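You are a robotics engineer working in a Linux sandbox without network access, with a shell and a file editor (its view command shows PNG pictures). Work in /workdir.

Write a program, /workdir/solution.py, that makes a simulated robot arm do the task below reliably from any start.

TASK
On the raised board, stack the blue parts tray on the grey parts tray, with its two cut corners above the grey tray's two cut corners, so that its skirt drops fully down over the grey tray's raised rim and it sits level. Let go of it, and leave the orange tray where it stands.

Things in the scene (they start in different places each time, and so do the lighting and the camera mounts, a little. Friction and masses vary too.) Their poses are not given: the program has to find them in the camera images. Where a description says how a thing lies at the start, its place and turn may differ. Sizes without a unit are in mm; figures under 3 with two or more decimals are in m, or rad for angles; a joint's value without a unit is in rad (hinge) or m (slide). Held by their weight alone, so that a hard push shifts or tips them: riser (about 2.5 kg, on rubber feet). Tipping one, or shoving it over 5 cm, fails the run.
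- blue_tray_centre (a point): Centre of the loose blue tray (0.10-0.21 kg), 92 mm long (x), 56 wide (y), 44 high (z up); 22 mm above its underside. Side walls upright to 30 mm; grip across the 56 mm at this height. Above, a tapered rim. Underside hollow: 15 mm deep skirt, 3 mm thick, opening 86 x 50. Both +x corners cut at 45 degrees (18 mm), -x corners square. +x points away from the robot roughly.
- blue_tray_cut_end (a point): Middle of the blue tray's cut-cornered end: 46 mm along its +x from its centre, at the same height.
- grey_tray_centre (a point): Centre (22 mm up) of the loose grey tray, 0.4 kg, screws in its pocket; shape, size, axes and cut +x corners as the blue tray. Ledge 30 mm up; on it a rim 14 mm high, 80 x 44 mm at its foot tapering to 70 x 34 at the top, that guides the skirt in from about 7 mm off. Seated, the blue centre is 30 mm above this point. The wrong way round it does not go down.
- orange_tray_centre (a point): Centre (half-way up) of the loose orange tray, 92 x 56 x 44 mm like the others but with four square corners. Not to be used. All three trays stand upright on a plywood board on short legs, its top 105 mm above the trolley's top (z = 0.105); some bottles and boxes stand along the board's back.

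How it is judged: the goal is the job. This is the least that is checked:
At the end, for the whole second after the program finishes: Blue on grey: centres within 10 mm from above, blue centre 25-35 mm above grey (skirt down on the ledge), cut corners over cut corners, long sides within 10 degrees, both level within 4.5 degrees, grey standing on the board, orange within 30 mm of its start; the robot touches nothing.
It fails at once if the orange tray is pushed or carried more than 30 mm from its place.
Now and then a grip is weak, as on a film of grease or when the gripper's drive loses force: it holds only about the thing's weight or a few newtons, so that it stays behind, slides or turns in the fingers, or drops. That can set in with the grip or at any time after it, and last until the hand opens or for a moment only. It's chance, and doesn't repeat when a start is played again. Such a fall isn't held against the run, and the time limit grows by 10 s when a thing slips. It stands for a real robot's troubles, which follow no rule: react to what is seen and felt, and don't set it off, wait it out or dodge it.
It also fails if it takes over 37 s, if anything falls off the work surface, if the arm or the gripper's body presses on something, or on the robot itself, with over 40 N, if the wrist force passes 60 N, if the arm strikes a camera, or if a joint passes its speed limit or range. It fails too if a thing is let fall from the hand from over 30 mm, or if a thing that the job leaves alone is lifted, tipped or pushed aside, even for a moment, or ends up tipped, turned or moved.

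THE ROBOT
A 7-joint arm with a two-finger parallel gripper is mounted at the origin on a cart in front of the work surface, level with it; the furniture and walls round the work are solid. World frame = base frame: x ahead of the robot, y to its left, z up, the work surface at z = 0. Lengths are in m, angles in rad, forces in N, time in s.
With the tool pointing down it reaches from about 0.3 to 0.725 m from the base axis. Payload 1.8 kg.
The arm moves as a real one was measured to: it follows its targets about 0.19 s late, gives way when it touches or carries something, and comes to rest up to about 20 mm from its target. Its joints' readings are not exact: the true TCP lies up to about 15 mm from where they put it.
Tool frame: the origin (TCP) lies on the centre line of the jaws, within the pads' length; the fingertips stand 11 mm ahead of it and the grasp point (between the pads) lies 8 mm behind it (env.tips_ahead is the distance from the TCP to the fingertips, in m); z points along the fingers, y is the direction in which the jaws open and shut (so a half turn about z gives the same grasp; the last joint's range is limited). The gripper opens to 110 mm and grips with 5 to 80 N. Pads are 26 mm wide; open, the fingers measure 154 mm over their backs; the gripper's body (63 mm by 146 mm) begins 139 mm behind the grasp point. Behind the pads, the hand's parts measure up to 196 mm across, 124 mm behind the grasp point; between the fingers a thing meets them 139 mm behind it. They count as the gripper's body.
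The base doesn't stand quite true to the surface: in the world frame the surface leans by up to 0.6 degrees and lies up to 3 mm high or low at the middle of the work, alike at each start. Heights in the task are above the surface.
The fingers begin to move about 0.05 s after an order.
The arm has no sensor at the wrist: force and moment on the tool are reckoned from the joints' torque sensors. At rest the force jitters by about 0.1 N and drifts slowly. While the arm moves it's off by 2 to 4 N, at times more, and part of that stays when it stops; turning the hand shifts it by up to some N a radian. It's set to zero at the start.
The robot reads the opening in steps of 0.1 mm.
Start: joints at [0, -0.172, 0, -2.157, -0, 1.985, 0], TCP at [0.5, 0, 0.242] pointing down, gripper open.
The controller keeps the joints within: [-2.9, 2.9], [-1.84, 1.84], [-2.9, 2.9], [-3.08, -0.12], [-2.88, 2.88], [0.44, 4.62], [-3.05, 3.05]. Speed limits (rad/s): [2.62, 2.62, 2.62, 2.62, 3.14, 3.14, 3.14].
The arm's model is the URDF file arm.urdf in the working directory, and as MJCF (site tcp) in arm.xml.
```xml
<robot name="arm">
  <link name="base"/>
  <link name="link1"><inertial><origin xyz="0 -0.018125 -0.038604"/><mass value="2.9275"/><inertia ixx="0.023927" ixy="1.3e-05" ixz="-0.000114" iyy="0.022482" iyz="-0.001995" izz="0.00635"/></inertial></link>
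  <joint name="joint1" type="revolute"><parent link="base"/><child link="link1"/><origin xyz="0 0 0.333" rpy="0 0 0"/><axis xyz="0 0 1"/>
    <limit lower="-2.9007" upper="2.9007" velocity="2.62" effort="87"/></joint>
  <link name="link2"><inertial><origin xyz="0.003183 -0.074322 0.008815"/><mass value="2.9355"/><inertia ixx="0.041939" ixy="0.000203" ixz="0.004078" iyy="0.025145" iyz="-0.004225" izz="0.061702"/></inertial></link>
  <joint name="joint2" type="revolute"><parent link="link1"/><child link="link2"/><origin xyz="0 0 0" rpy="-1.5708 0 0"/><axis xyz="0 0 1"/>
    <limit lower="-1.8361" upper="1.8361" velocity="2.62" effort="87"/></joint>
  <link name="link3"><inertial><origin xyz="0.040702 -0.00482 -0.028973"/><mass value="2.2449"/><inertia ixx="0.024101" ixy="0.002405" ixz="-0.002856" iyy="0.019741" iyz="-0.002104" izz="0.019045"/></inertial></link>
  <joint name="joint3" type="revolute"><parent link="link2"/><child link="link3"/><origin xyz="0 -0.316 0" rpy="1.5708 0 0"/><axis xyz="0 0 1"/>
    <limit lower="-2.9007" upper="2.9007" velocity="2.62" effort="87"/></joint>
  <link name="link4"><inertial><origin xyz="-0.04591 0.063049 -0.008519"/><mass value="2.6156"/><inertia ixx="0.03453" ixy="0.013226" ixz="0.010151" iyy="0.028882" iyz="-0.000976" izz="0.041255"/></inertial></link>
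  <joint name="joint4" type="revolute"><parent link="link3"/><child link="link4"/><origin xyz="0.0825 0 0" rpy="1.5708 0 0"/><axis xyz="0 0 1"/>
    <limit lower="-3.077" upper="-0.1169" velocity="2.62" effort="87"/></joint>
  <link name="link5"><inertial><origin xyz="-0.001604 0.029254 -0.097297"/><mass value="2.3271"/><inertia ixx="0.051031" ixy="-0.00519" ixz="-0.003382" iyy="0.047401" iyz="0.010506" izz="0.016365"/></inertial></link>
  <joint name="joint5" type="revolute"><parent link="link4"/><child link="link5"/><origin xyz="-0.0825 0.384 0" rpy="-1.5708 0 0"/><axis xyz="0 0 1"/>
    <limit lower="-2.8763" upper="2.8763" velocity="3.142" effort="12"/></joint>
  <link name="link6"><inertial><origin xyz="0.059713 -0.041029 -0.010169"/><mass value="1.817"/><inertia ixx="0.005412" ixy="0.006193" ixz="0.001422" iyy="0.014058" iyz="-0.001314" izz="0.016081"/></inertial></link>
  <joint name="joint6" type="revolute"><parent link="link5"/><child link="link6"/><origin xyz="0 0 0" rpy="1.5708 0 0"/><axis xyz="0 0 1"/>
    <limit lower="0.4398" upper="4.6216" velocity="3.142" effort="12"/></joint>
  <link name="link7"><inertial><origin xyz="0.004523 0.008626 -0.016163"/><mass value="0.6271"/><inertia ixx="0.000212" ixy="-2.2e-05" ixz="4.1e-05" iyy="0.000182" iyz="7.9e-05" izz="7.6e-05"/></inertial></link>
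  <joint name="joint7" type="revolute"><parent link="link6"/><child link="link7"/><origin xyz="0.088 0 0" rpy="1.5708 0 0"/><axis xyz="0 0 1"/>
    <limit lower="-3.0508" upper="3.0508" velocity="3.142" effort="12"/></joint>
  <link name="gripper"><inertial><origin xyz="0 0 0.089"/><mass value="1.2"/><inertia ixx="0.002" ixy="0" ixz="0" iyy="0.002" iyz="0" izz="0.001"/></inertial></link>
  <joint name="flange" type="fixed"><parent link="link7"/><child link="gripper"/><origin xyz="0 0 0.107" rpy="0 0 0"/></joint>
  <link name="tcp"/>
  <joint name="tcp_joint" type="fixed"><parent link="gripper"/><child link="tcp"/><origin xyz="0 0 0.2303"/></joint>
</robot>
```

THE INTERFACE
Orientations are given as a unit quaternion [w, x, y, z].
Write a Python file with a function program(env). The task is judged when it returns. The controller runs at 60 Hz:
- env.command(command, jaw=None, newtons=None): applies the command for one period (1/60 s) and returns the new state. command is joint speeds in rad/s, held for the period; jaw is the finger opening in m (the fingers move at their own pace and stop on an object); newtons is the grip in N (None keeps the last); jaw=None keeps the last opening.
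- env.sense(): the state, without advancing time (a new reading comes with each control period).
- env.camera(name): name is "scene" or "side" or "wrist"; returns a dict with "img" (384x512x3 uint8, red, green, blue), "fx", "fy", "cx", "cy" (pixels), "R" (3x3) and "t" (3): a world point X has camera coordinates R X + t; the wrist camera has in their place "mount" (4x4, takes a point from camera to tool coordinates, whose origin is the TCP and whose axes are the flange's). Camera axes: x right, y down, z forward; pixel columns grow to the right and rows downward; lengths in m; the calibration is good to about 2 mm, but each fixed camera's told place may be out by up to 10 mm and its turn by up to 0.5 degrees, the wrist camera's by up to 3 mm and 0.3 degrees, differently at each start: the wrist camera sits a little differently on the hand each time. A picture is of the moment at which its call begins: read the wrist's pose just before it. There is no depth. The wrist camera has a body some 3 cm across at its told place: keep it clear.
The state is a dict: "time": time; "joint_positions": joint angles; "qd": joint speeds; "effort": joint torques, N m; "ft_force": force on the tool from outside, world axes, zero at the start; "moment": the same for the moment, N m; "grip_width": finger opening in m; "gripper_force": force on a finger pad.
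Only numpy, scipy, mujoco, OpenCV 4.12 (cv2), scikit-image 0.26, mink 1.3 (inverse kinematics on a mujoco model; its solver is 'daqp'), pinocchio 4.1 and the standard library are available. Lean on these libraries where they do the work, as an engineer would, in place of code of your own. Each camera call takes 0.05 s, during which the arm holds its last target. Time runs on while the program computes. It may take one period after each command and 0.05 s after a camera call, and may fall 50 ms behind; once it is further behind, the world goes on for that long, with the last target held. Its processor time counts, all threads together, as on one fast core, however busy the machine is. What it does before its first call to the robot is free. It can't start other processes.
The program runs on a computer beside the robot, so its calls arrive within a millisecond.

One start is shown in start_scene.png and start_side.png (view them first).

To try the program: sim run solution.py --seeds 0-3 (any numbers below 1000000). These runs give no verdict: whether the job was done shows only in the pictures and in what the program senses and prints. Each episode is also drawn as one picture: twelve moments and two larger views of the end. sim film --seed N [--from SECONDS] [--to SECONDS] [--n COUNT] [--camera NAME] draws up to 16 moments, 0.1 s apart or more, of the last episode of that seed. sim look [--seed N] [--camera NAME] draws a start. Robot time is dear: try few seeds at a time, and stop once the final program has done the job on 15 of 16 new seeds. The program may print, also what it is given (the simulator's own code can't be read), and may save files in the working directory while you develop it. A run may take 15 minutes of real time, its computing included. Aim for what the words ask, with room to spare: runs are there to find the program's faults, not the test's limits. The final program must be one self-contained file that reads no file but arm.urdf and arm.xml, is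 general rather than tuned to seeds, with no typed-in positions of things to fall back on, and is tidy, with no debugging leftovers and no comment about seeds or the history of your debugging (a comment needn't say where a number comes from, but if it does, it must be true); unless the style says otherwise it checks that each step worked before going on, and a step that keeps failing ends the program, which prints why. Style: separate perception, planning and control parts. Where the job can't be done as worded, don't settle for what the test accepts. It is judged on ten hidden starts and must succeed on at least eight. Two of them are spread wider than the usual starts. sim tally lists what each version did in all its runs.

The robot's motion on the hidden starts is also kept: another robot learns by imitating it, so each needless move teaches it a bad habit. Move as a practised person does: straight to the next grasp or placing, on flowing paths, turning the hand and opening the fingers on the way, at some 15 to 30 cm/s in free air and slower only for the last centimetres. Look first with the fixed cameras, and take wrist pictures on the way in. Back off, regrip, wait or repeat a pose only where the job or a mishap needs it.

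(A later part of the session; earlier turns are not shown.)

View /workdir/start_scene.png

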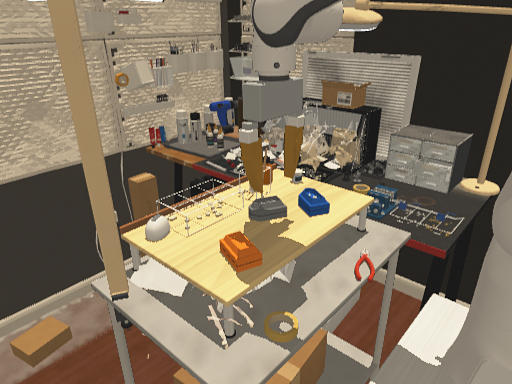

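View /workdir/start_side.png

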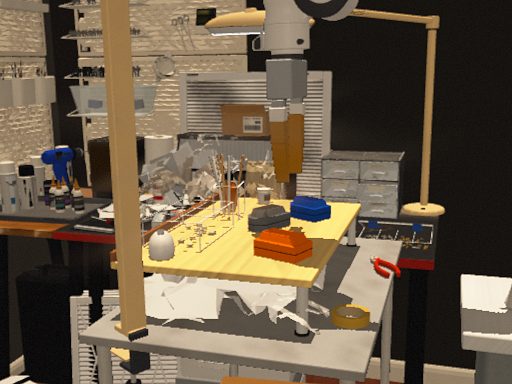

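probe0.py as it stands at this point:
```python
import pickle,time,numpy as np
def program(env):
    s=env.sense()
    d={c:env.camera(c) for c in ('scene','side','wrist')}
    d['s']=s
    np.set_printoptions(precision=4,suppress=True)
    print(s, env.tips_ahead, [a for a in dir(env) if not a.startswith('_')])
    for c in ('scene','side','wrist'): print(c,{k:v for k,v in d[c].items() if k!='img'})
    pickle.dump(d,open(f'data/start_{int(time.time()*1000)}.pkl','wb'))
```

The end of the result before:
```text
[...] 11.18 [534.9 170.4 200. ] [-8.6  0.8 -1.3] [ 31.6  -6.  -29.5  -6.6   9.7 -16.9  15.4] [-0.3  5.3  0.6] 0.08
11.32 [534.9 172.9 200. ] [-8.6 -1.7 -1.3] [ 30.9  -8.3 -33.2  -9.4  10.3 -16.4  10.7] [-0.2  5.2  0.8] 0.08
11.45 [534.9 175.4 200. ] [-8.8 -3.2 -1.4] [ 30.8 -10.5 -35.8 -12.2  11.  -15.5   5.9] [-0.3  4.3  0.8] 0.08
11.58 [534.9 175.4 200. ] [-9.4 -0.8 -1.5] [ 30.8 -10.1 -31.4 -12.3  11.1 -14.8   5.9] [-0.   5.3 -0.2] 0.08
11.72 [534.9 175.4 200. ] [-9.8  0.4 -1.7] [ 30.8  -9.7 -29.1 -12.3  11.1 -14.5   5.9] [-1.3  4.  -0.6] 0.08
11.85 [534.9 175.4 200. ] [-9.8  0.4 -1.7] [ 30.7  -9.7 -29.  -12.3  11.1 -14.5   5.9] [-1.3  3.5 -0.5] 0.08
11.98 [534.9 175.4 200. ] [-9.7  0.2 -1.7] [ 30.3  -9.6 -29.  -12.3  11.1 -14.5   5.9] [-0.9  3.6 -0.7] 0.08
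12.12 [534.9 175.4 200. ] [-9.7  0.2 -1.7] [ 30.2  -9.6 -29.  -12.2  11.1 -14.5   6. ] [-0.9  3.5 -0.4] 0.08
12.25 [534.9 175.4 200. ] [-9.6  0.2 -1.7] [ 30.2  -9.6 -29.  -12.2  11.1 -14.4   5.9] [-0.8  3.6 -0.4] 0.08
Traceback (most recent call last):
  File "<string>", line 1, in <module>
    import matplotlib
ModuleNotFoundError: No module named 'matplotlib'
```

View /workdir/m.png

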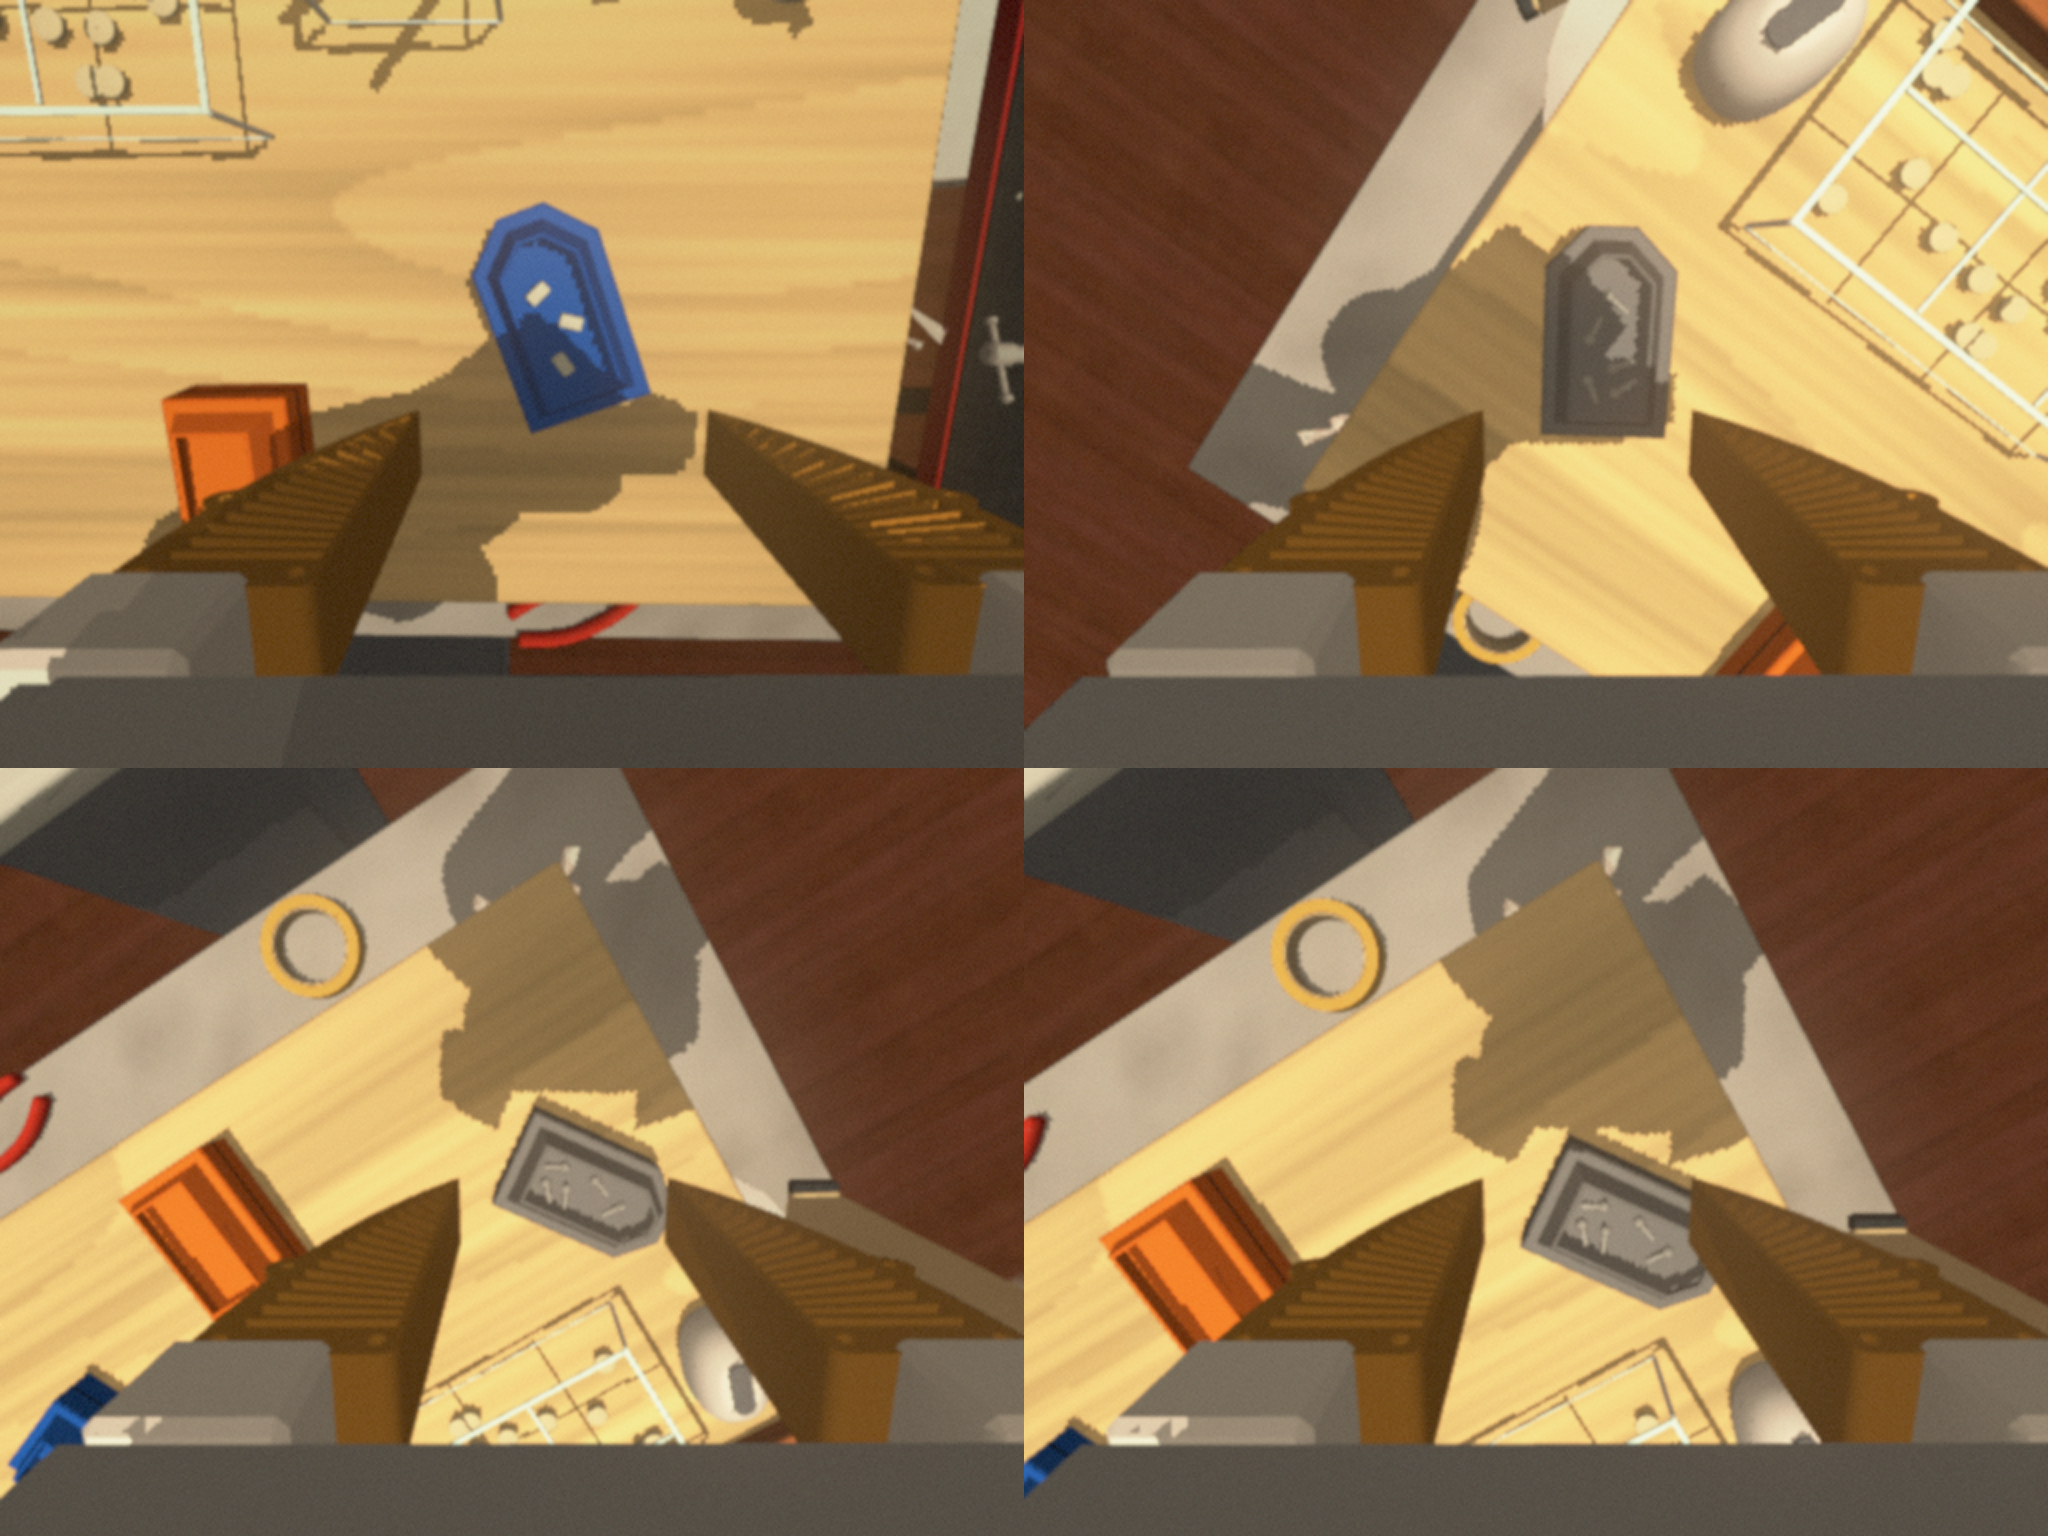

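```bash
cd /workdir; cat > an2.py <<'E'
import pickle,numpy as np,mujoco
from scipy.optimize import least_squares
np.set_printoptions(precision=3,suppress=True,linewidth=200)
m=mujoco.MjModel.from_xml_path('arm.xml');d=mujoco.MjData(m)
log,pics=pickle.load(open('data/probe1.pkl','rb'))
t=np.array([s['time'] for s,_,_ in log]);Q=np.array([s['joint_positions'] for s,_,_ in log]);T=np.array([q for _,q,_ in log]);V=np.array([s['qd'] for s,_,_ in log]);E=np.array([s['effort'] for s,_,_ in log])
print(np.unique(np.round(np.diff(t)*60,2),return_counts=True))
G=[];J=[];M=[]
for q,v in zip(Q,V):
    d.qpos[:]=q;d.qvel[:]=v;mujoco.mj_forward(m,d);G.append(d.qfrc_bias.copy());j=np.zeros((6,7));mujoco.mj_jacSite(m,d,j[:3],j[3:],0);J.append(j)
    mm=np.zeros((7,7))
    for k in range(7): mujoco.mj_mulM(m,d,mm[k],np.eye(7)[k])
    M.append(mm)
G=np.array(G);J=np.array(J);M=np.array(M)
for i in range(0,110,4): print('%.2f'%t[i],(T[i]-Q[i])[[0,1,3,6]],V[i][[0,1,3,6]],(E-G)[i])
A=np.gradient(V,t,axis=0)
from scipy.ndimage import gaussian_filter1d as gf
A=gf(A,1.5,axis=0)
def res(x):
    dl,kx,kr,dx,dr=x[:5];kq=x[5:12];dq=x[12:19];fr=x[19:26];b=x[26:33]
    Td=np.stack([np.interp(t-dl,t,T[:,k]) for k in range(7)],1)
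    K=np.einsum('nij,i,nik->njk',J,np.r_[[kx]*3,[kr]*3],J)+np.diag(kq)
    D=np.einsum('nij,i,nik->njk',J,np.r_[[dx]*3,[dr]*3],J)+np.diag(dq)
    r=np.einsum('njk,nk->nj',K,Td-Q)-np.einsum('njk,nk->nj',D,V)-np.einsum('njk,nk->nj',M,A)-fr*np.sign(V)-b
    return (r*(abs(V)>.015)).ravel()
x0=np.r_[.03,750,15,37,2,40,30,50,25,35,25,10,4,6,5,5,3,2,1,[.5]*7,[0]*7]
r=least_squares(lambda x:np.r_[res(x),(x-x0)/(abs(x0)+.5)*.5],x0,x_scale=abs(x0)+.1)
x=r.x;print(x[:5],x[5:12],x[12:19],x[19:26],x[26:],sep='\n');print(res(x).reshape(-1,7).std(0))
print(M[0])
E
python an2.py
```

```text
(array([ 1., 10.]), array([678,   5]))
0.17 [ 0.    -0.002 -0.003 -0.   ] [ 0.     0.    -0.001 -0.   ] [ 0.151 -0.3    0.18   0.125  0.015  0.001 -0.018]
0.23 [-0.    -0.002 -0.003 -0.001] [-0.001 -0.001  0.    -0.   ] [ 0.169 -0.422  0.201  0.144  0.008  0.077 -0.029]
0.30 [-0.002 -0.001 -0.003 -0.005] [-0.  0.  0. -0.] [ 0.009 -0.456  0.011  0.096 -0.002  0.117 -0.034]
0.37 [-0.006  0.002 -0.004 -0.014] [ 0.001  0.    -0.     0.001] [-0.383 -0.389 -0.422  0.065 -0.062  0.173 -0.063]
0.43 [-0.013  0.007 -0.005 -0.028] [-0.001  0.003 -0.001 -0.002] [-1.62   0.16  -1.576 -0.318 -0.264  0.181 -0.134]
0.50 [-0.022  0.013 -0.005 -0.048] [-0.001  0.014 -0.    -0.   ] [-2.381  0.503 -2.046 -0.581 -0.454  0.295 -0.414]
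0.57 [-0.033  0.022 -0.005 -0.07 ] [ 0.     0.038 -0.    -0.091] [-3.376  0.844 -2.501 -1.138 -0.653  0.328 -0.483]
0.63 [-0.045  0.031 -0.002 -0.089] [-0.047  0.067 -0.005 -0.21 ] [-4.689  0.99  -3.574 -0.788 -0.881  0.616 -0.388]
0.70 [-0.054  0.042  0.003 -0.103] [-0.12   0.109 -0.004 -0.32 ] [-3.323  0.433 -2.184  0.154 -0.896  0.941 -0.587]
0.77 [-0.06   0.051  0.009 -0.111] [-0.178  0.152  0.    -0.414] [-4.03   1.34  -2.93  -1.002 -0.992  0.386 -0.399]
0.83 [-0.062  0.06   0.019 -0.114] [-0.225  0.192 -0.002 -0.479] [-2.797  1.103 -1.655 -0.487 -0.915  0.363 -0.458]
0.90 [-0.062  0.066  0.029 -0.111] [-0.251  0.222 -0.    -0.513] [-2.73   1.143 -1.589  0.242 -0.908  0.4   -0.373]
0.97 [-0.059  0.07   0.04  -0.104] [-0.262  0.242  0.003 -0.515] [-1.493  0.7   -0.292  1.233 -0.741  0.481 -0.43 ]
1.03 [-0.054  0.07   0.049 -0.093] [-0.259  0.26   0.04  -0.485] [-0.66   0.343  0.547  1.413 -0.566  0.391 -0.439]
1.10 [-0.048  0.066  0.053 -0.08 ] [-0.239  0.27   0.091 -0.431] [-0.4   -1.267  0.81   2.613 -0.427  0.737 -0.383]
1.17 [-0.04   0.058  0.052 -0.066] [-0.206  0.259  0.125 -0.358] [-0.672 -0.575  0.469  1.664 -0.314  0.455 -0.303]
1.23 [-0.032  0.046  0.047 -0.051] [-0.164  0.231  0.136 -0.275] [-0.492 -1.466  0.635  2.466 -0.209  0.779 -0.318]
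1.30 [-0.024  0.034  0.039 -0.038] [-0.114  0.186  0.128 -0.186] [-0.416 -0.413  0.662  1.328 -0.131  0.453 -0.323]
1.37 [-0.018  0.024  0.032 -0.028] [-0.066  0.136  0.102 -0.105] [-0.416 -0.643  0.675  1.386 -0.094  0.498 -0.366]
1.43 [-0.015  0.016  0.026 -0.024] [-0.025  0.081  0.075 -0.039] [-0.997 -1.195  0.068  1.993 -0.12   0.727 -0.345]
1.50 [-0.014  0.013  0.022 -0.022] [ 0.001  0.038  0.042 -0.006] [-0.875 -0.591  0.317  1.497 -0.102  0.515 -0.446]
1.57 [-0.014  0.011  0.02  -0.022] [ 0.     0.009  0.018 -0.002] [-1.297 -0.546 -0.146  1.515 -0.155  0.455 -0.385]
1.63 [-0.014  0.011  0.019 -0.022] [-0.002  0.001  0.015 -0.003] [-1.176 -0.42  -0.004  1.497 -0.15   0.472 -0.397]
1.70 [-0.014  0.011  0.019 -0.022] [-0.001  0.001  0.007  0.001] [-0.905 -0.641  0.261  1.672 -0.129  0.509 -0.442]
1.77 [-0.014  0.011  0.018 -0.022] [-0.    -0.001  0.004 -0.001] [-0.666 -0.719  0.516  1.892 -0.112  0.612 -0.474]
1.83 [-0.014  0.011  0.018 -0.022] [ 0.    -0.     0.001 -0.   ] [-0.559 -0.72   0.602  2.11  -0.102  0.713 -0.491]
1.90 [-0.014  0.011  0.018 -0.022] [-0.     0.001 -0.003  0.001] [-0.581 -0.727  0.587  2.043 -0.111  0.675 -0.486]
1.97 [-0.014  0.011  0.018 -0.022] [-0.001 -0.001 -0.003  0.   ] [-0.808 -0.55   0.375  1.9   -0.124  0.62  -0.451]
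[  0.026 247.226   4.503  28.06    1.043]
[ 39.759  37.379  56.069 -10.075  35.     18.409  -1.443]
[ 8.565  7.564 10.408 -0.984  3.     2.973 -0.518]
[0.958 0.847 0.746 0.266 0.5   0.737 0.188]
[-0.599 -0.893  0.486  0.58  -0.     0.18   0.078]
[0.052 0.065 0.063 0.091 0.    0.04  0.033]
[[ 1.374 -0.014  1.341 -0.015  0.075 -0.002 -0.003]
 [-0.014  2.214 -0.015 -1.084 -0.008 -0.127 -0.001]
 [ 1.341 -0.015  1.491 -0.017  0.071 -0.003 -0.003]
 [-0.015 -1.084 -0.017  1.223  0.017  0.217 -0.   ]
 [ 0.075 -0.008  0.071  0.017  0.086  0.003  0.001]
 [-0.002 -0.127 -0.003  0.217  0.003  0.107  0.   ]
 [-0.003 -0.001 -0.003 -0.     0.001  0.     0.019]]
```

```bash
cd /workdir; cat >> an2.py <<'E'
print('-----')
from scipy.signal import lfilter
tt=np.arange(t[0],t[-1]+1e-6,1/60); idx=np.searchsorted(t,tt+1e-6)-1; Tu=T[idx]
def Tf(dl,tau):
    a=np.exp(-1/60/max(tau,1e-4)); F=lfilter([1-a],[1,-a],Tu-Tu[0],axis=0)+Tu[0]
    return np.stack([np.interp(t-dl,tt,F[:,k]) for k in range(7)],1)
def res2(x):
    dl,kx,kr,dx,dr=x[:5];kq=x[5:12];dq=x[12:19];fr=x[19:26];b=x[26:33]
    Td=Tf(dl,x[33])
    K=np.einsum('nij,i,nik->njk',J,np.r_[[kx]*3,[kr]*3],J)+np.diag(kq)
    D=np.einsum('nij,i,nik->njk',J,np.r_[[dx]*3,[dr]*3],J)+np.diag(dq)
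    r=np.einsum('njk,nk->nj',K,Td-Q)-np.einsum('njk,nk->nj',D,V)-np.einsum('njk,nk->nj',M,A)-fr*np.sign(V)-b
    r=r/np.sqrt(np.einsum('njj->nj',K))/np.sqrt(np.einsum('njj->nj',K))*100
    return (r*(abs(V)>.015)).ravel()
x0=np.r_[x0,.02]
r=least_squares(lambda x:np.r_[res2(x),(x-x0)/(abs(x0)+.5)*.3],x0,x_scale=abs(x0)+.1)
x=r.x;print(x[:5],x[5:12],x[12:19],x[19:26],x[26:],sep='\n');print(res2(x).reshape(-1,7).std(0))
# per joint simple
for k in range(7):
    w=abs(V[:,k])>.02
    if w.sum()<20: continue
    X=np.c_[V[:,k],A[:,k],np.sign(V[:,k]),np.ones(len(t))][w];y=(T-Q)[w,k]
    c=np.linalg.lstsq(X,y,rcond=None)[0];print(k,c,(X@c-y).std())
E
python an2.py | sed -n '/-----/,$p'
```

```text
-----
[ -0.01  324.249   1.334   7.686   0.068]
[ 19.466  54.852  41.832 -10.519  35.     31.539   2.103]
[4.894 6.317 4.953 0.33  3.    2.277 0.159]
[0.389 0.976 0.344 0.37  0.5   0.914 0.134]
[-0.571 -1.169  0.174  0.69  -0.     0.08   0.092  0.161]
[0.062 0.057 0.071 0.094 0.    0.035 0.321]
0 [ 0.144  0.018  0.011 -0.012] 0.003878217104870572
1 [ 0.239  0.02   0.01  -0.007] 0.010031523045025005
2 [0.125 0.018 0.01  0.012] 0.004685837225424097
3 [0.106 0.021 0.026 0.001] 0.006704802189562448
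5 [ 0.14   0.018  0.026 -0.008] 0.007626373934842144
6 [ 0.203  0.013  0.008 -0.008] 0.01432392829551339
/workdir/an2.py:42: RuntimeWarning: invalid value encountered in sqrt
  r=r/np.sqrt(np.einsum('njj->nj',K))/np.sqrt(np.einsum('njj->nj',K))*100
```

```bash
cd /workdir; cat > probe0.py <<'E'
import pickle,hashlib,numpy as np
def program(env):
    s=env.sense()
    d={c:env.camera(c) for c in ('scene','side','wrist')}
    d['s']=s
    h=hashlib.md5(d['scene']['t'].tobytes()).hexdigest()[:6]
    print('id',h)
    pickle.dump(d,open(f'data/s_{h}.pkl','wb'))
E
sim run probe0.py --seeds 2-19 | grep -E '^seed.*ran|id ' | paste - - | awk '{gsub(":","",$2); print "mv data/s_"$NF".pkl data/st"$2".pkl"}' | sh; mv data/start_1799225182355.pkl data/st0.pkl;  mv data/start_1799225183047.pkl data/st1.pkl; ls data
python -c "
import cv2,numpy as np,pickle
rows=[]
for s in (5,8,9,17):
    d=pickle.load(open(f'data/st{s}.pkl','rb'))
    rows.append(np.hstack([cv2.resize(d[c]['img'][120:300,90:410,::-1],None,fx=3,fy=3,interpolation=cv2.INTER_CUBIC) for c in ('scene','side')]))
cv2.imwrite('m.png',np.vstack(rows))"
```

View /workdir/m.png

```text
probe1.pkl
st0.pkl
st1.pkl
st10.pkl
st11.pkl
st12.pkl
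st13.pkl
st14.pkl
st15.pkl
st16.pkl
st17.pkl
st18.pkl
st19.pkl
st2.pkl
st3.pkl
st4.pkl
st5.pkl
st6.pkl
st7.pkl
st8.pkl
st9.pkl
```

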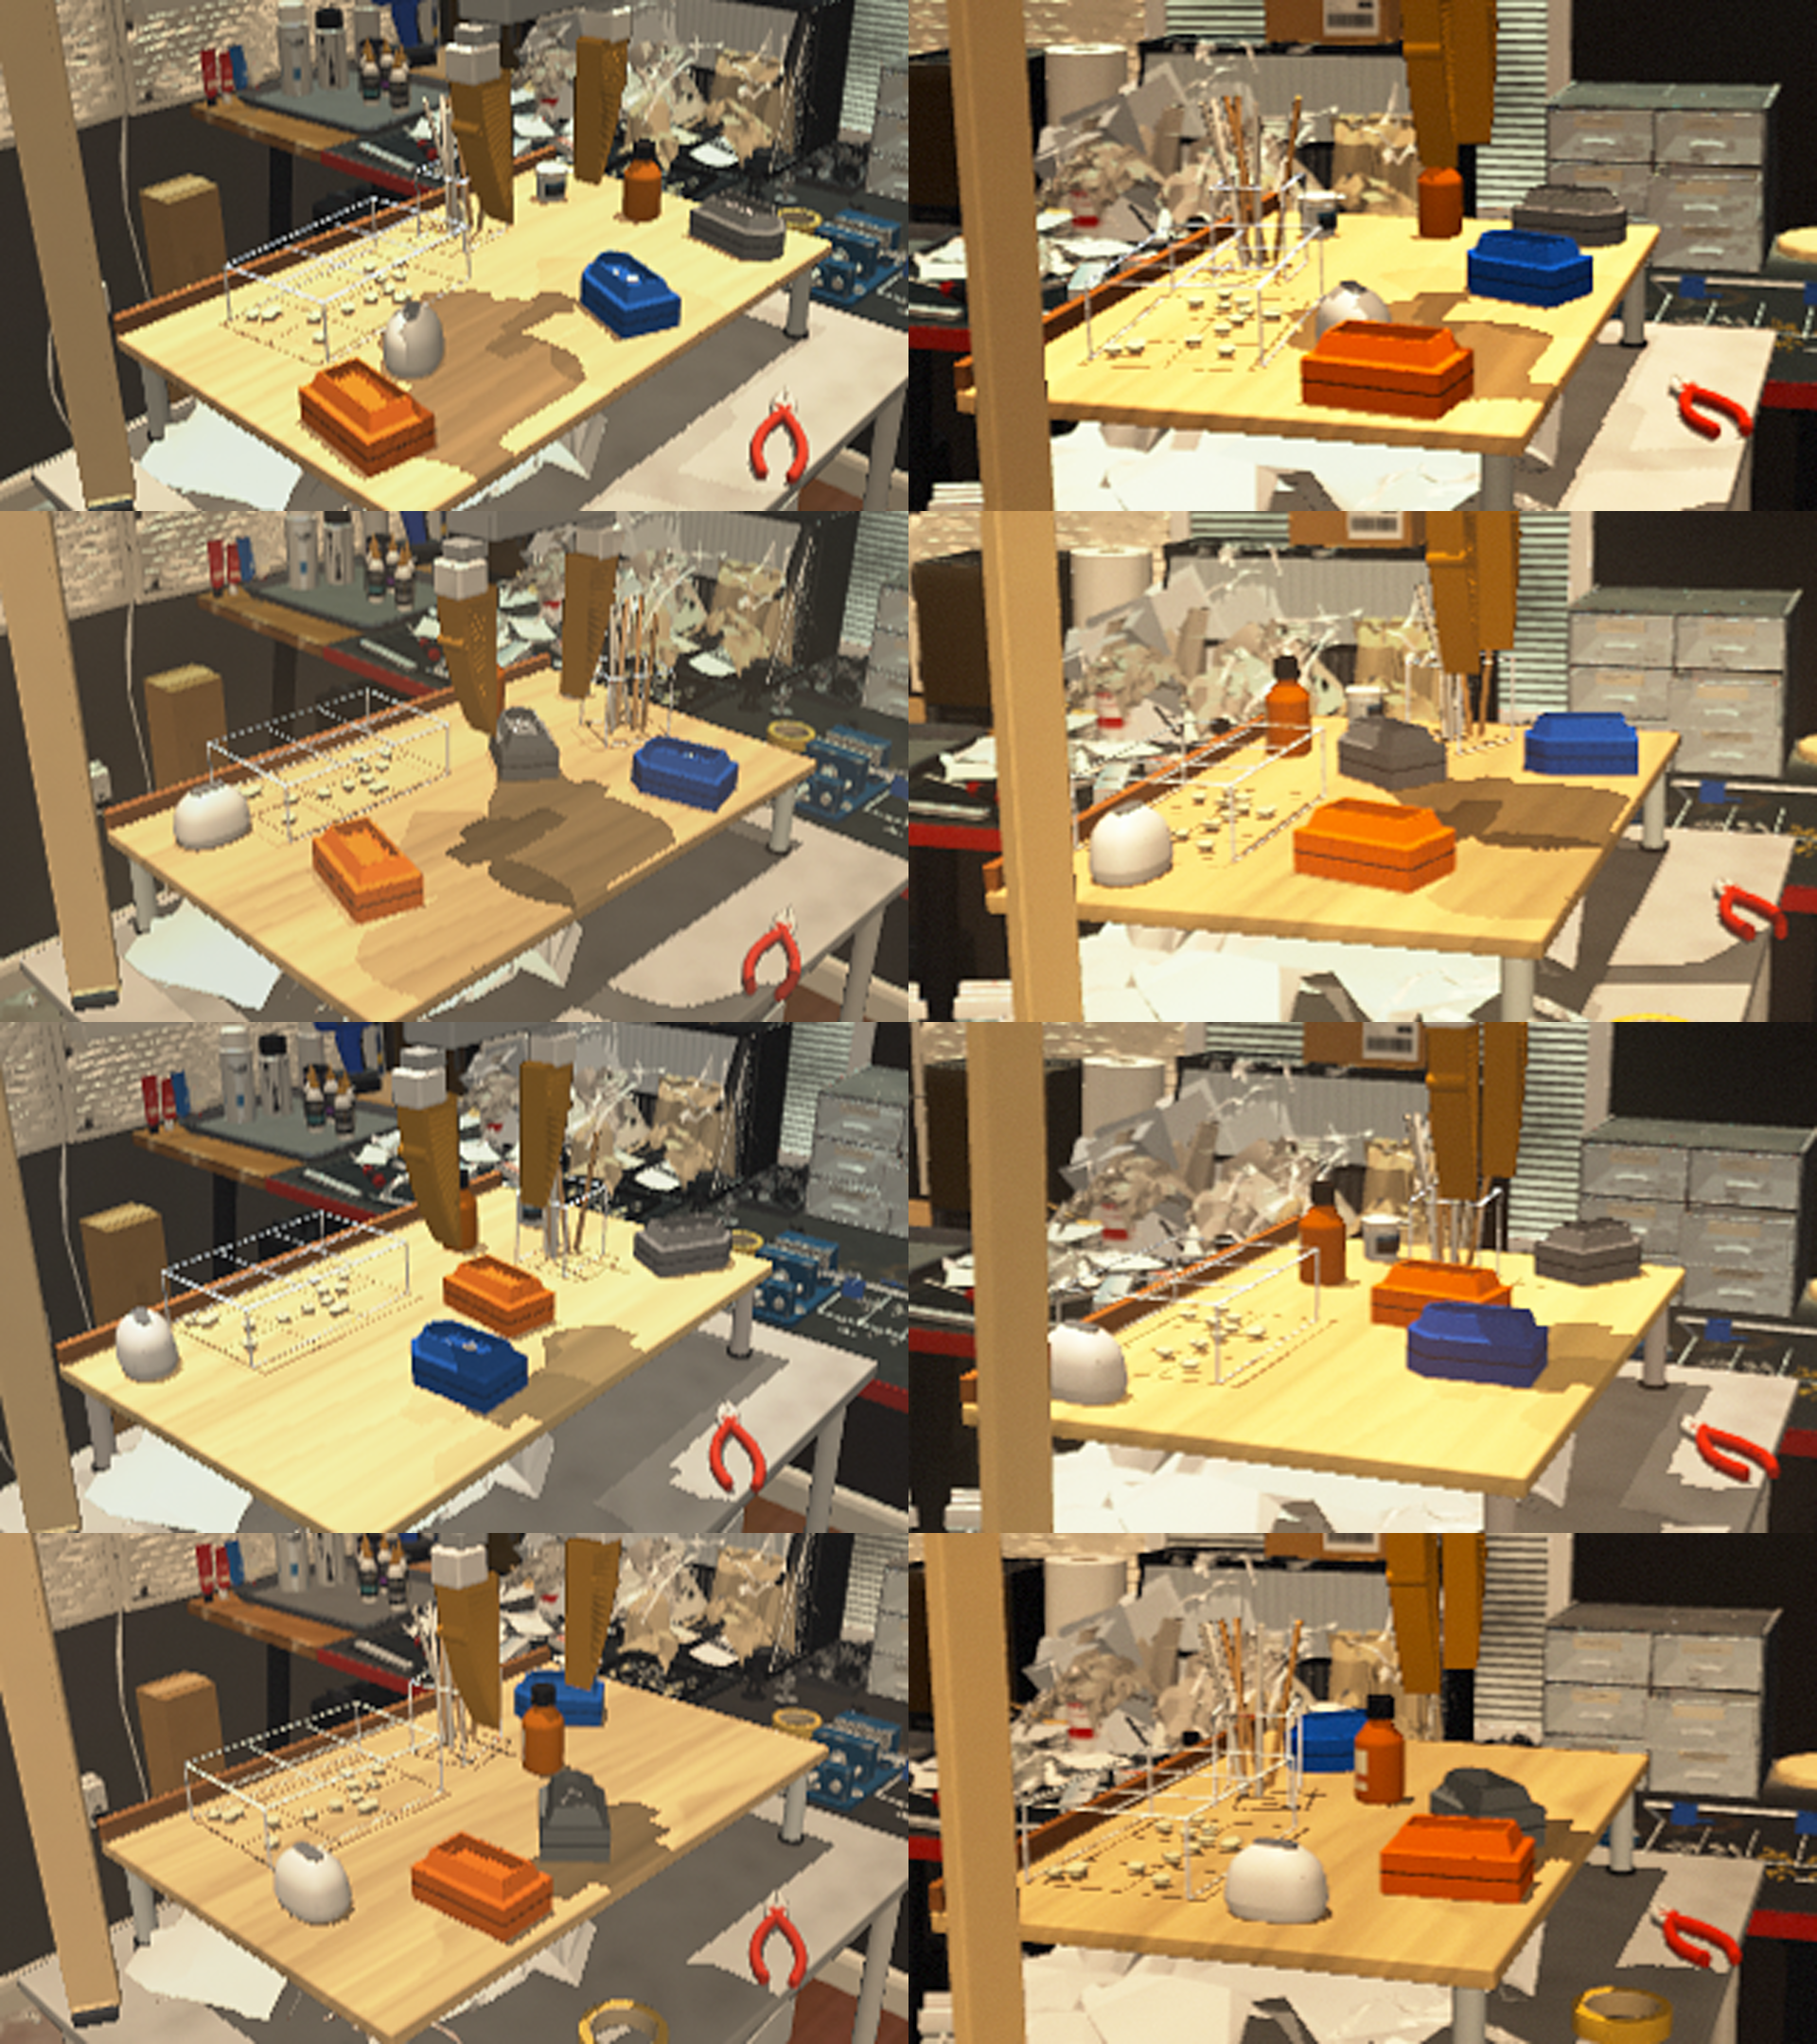

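```bash
cd /workdir; cat > an3.py <<'E'
import cv2,numpy as np,pickle
rows=[]
for s in (0,4,5,9,13,17):
    d=pickle.load(open(f'data/st{s}.pkl','rb'))
    row=[]
    for c in ('scene','side','wrist'):
        im=cv2.GaussianBlur(d[c]['img'].astype(np.float32),(0,0),.6)
        r=(im[...,2]+3)/(im[...,:2].mean(2)+3)
        v=cv2.applyColorMap(np.clip(r/1.5*255,0,255).astype(np.uint8),cv2.COLORMAP_TURBO)
        row.append(cv2.resize(v[130:322,110:400],(580,384),interpolation=0) if c!='wrist' else v)
    rows.append(np.hstack(row))
bar=cv2.applyColorMap(np.tile(np.linspace(0,255,1672).astype(np.uint8),(30,1)),cv2.COLORMAP_TURBO)
for k in range(15): cv2.putText(bar,'%.1f'%(k/10),(int(k/15*1672),20),0,.6,(255,255,255),2)
cv2.imwrite('m.png',np.vstack(rows+[bar]))
E
python an3.py
```

View /workdir/m.png

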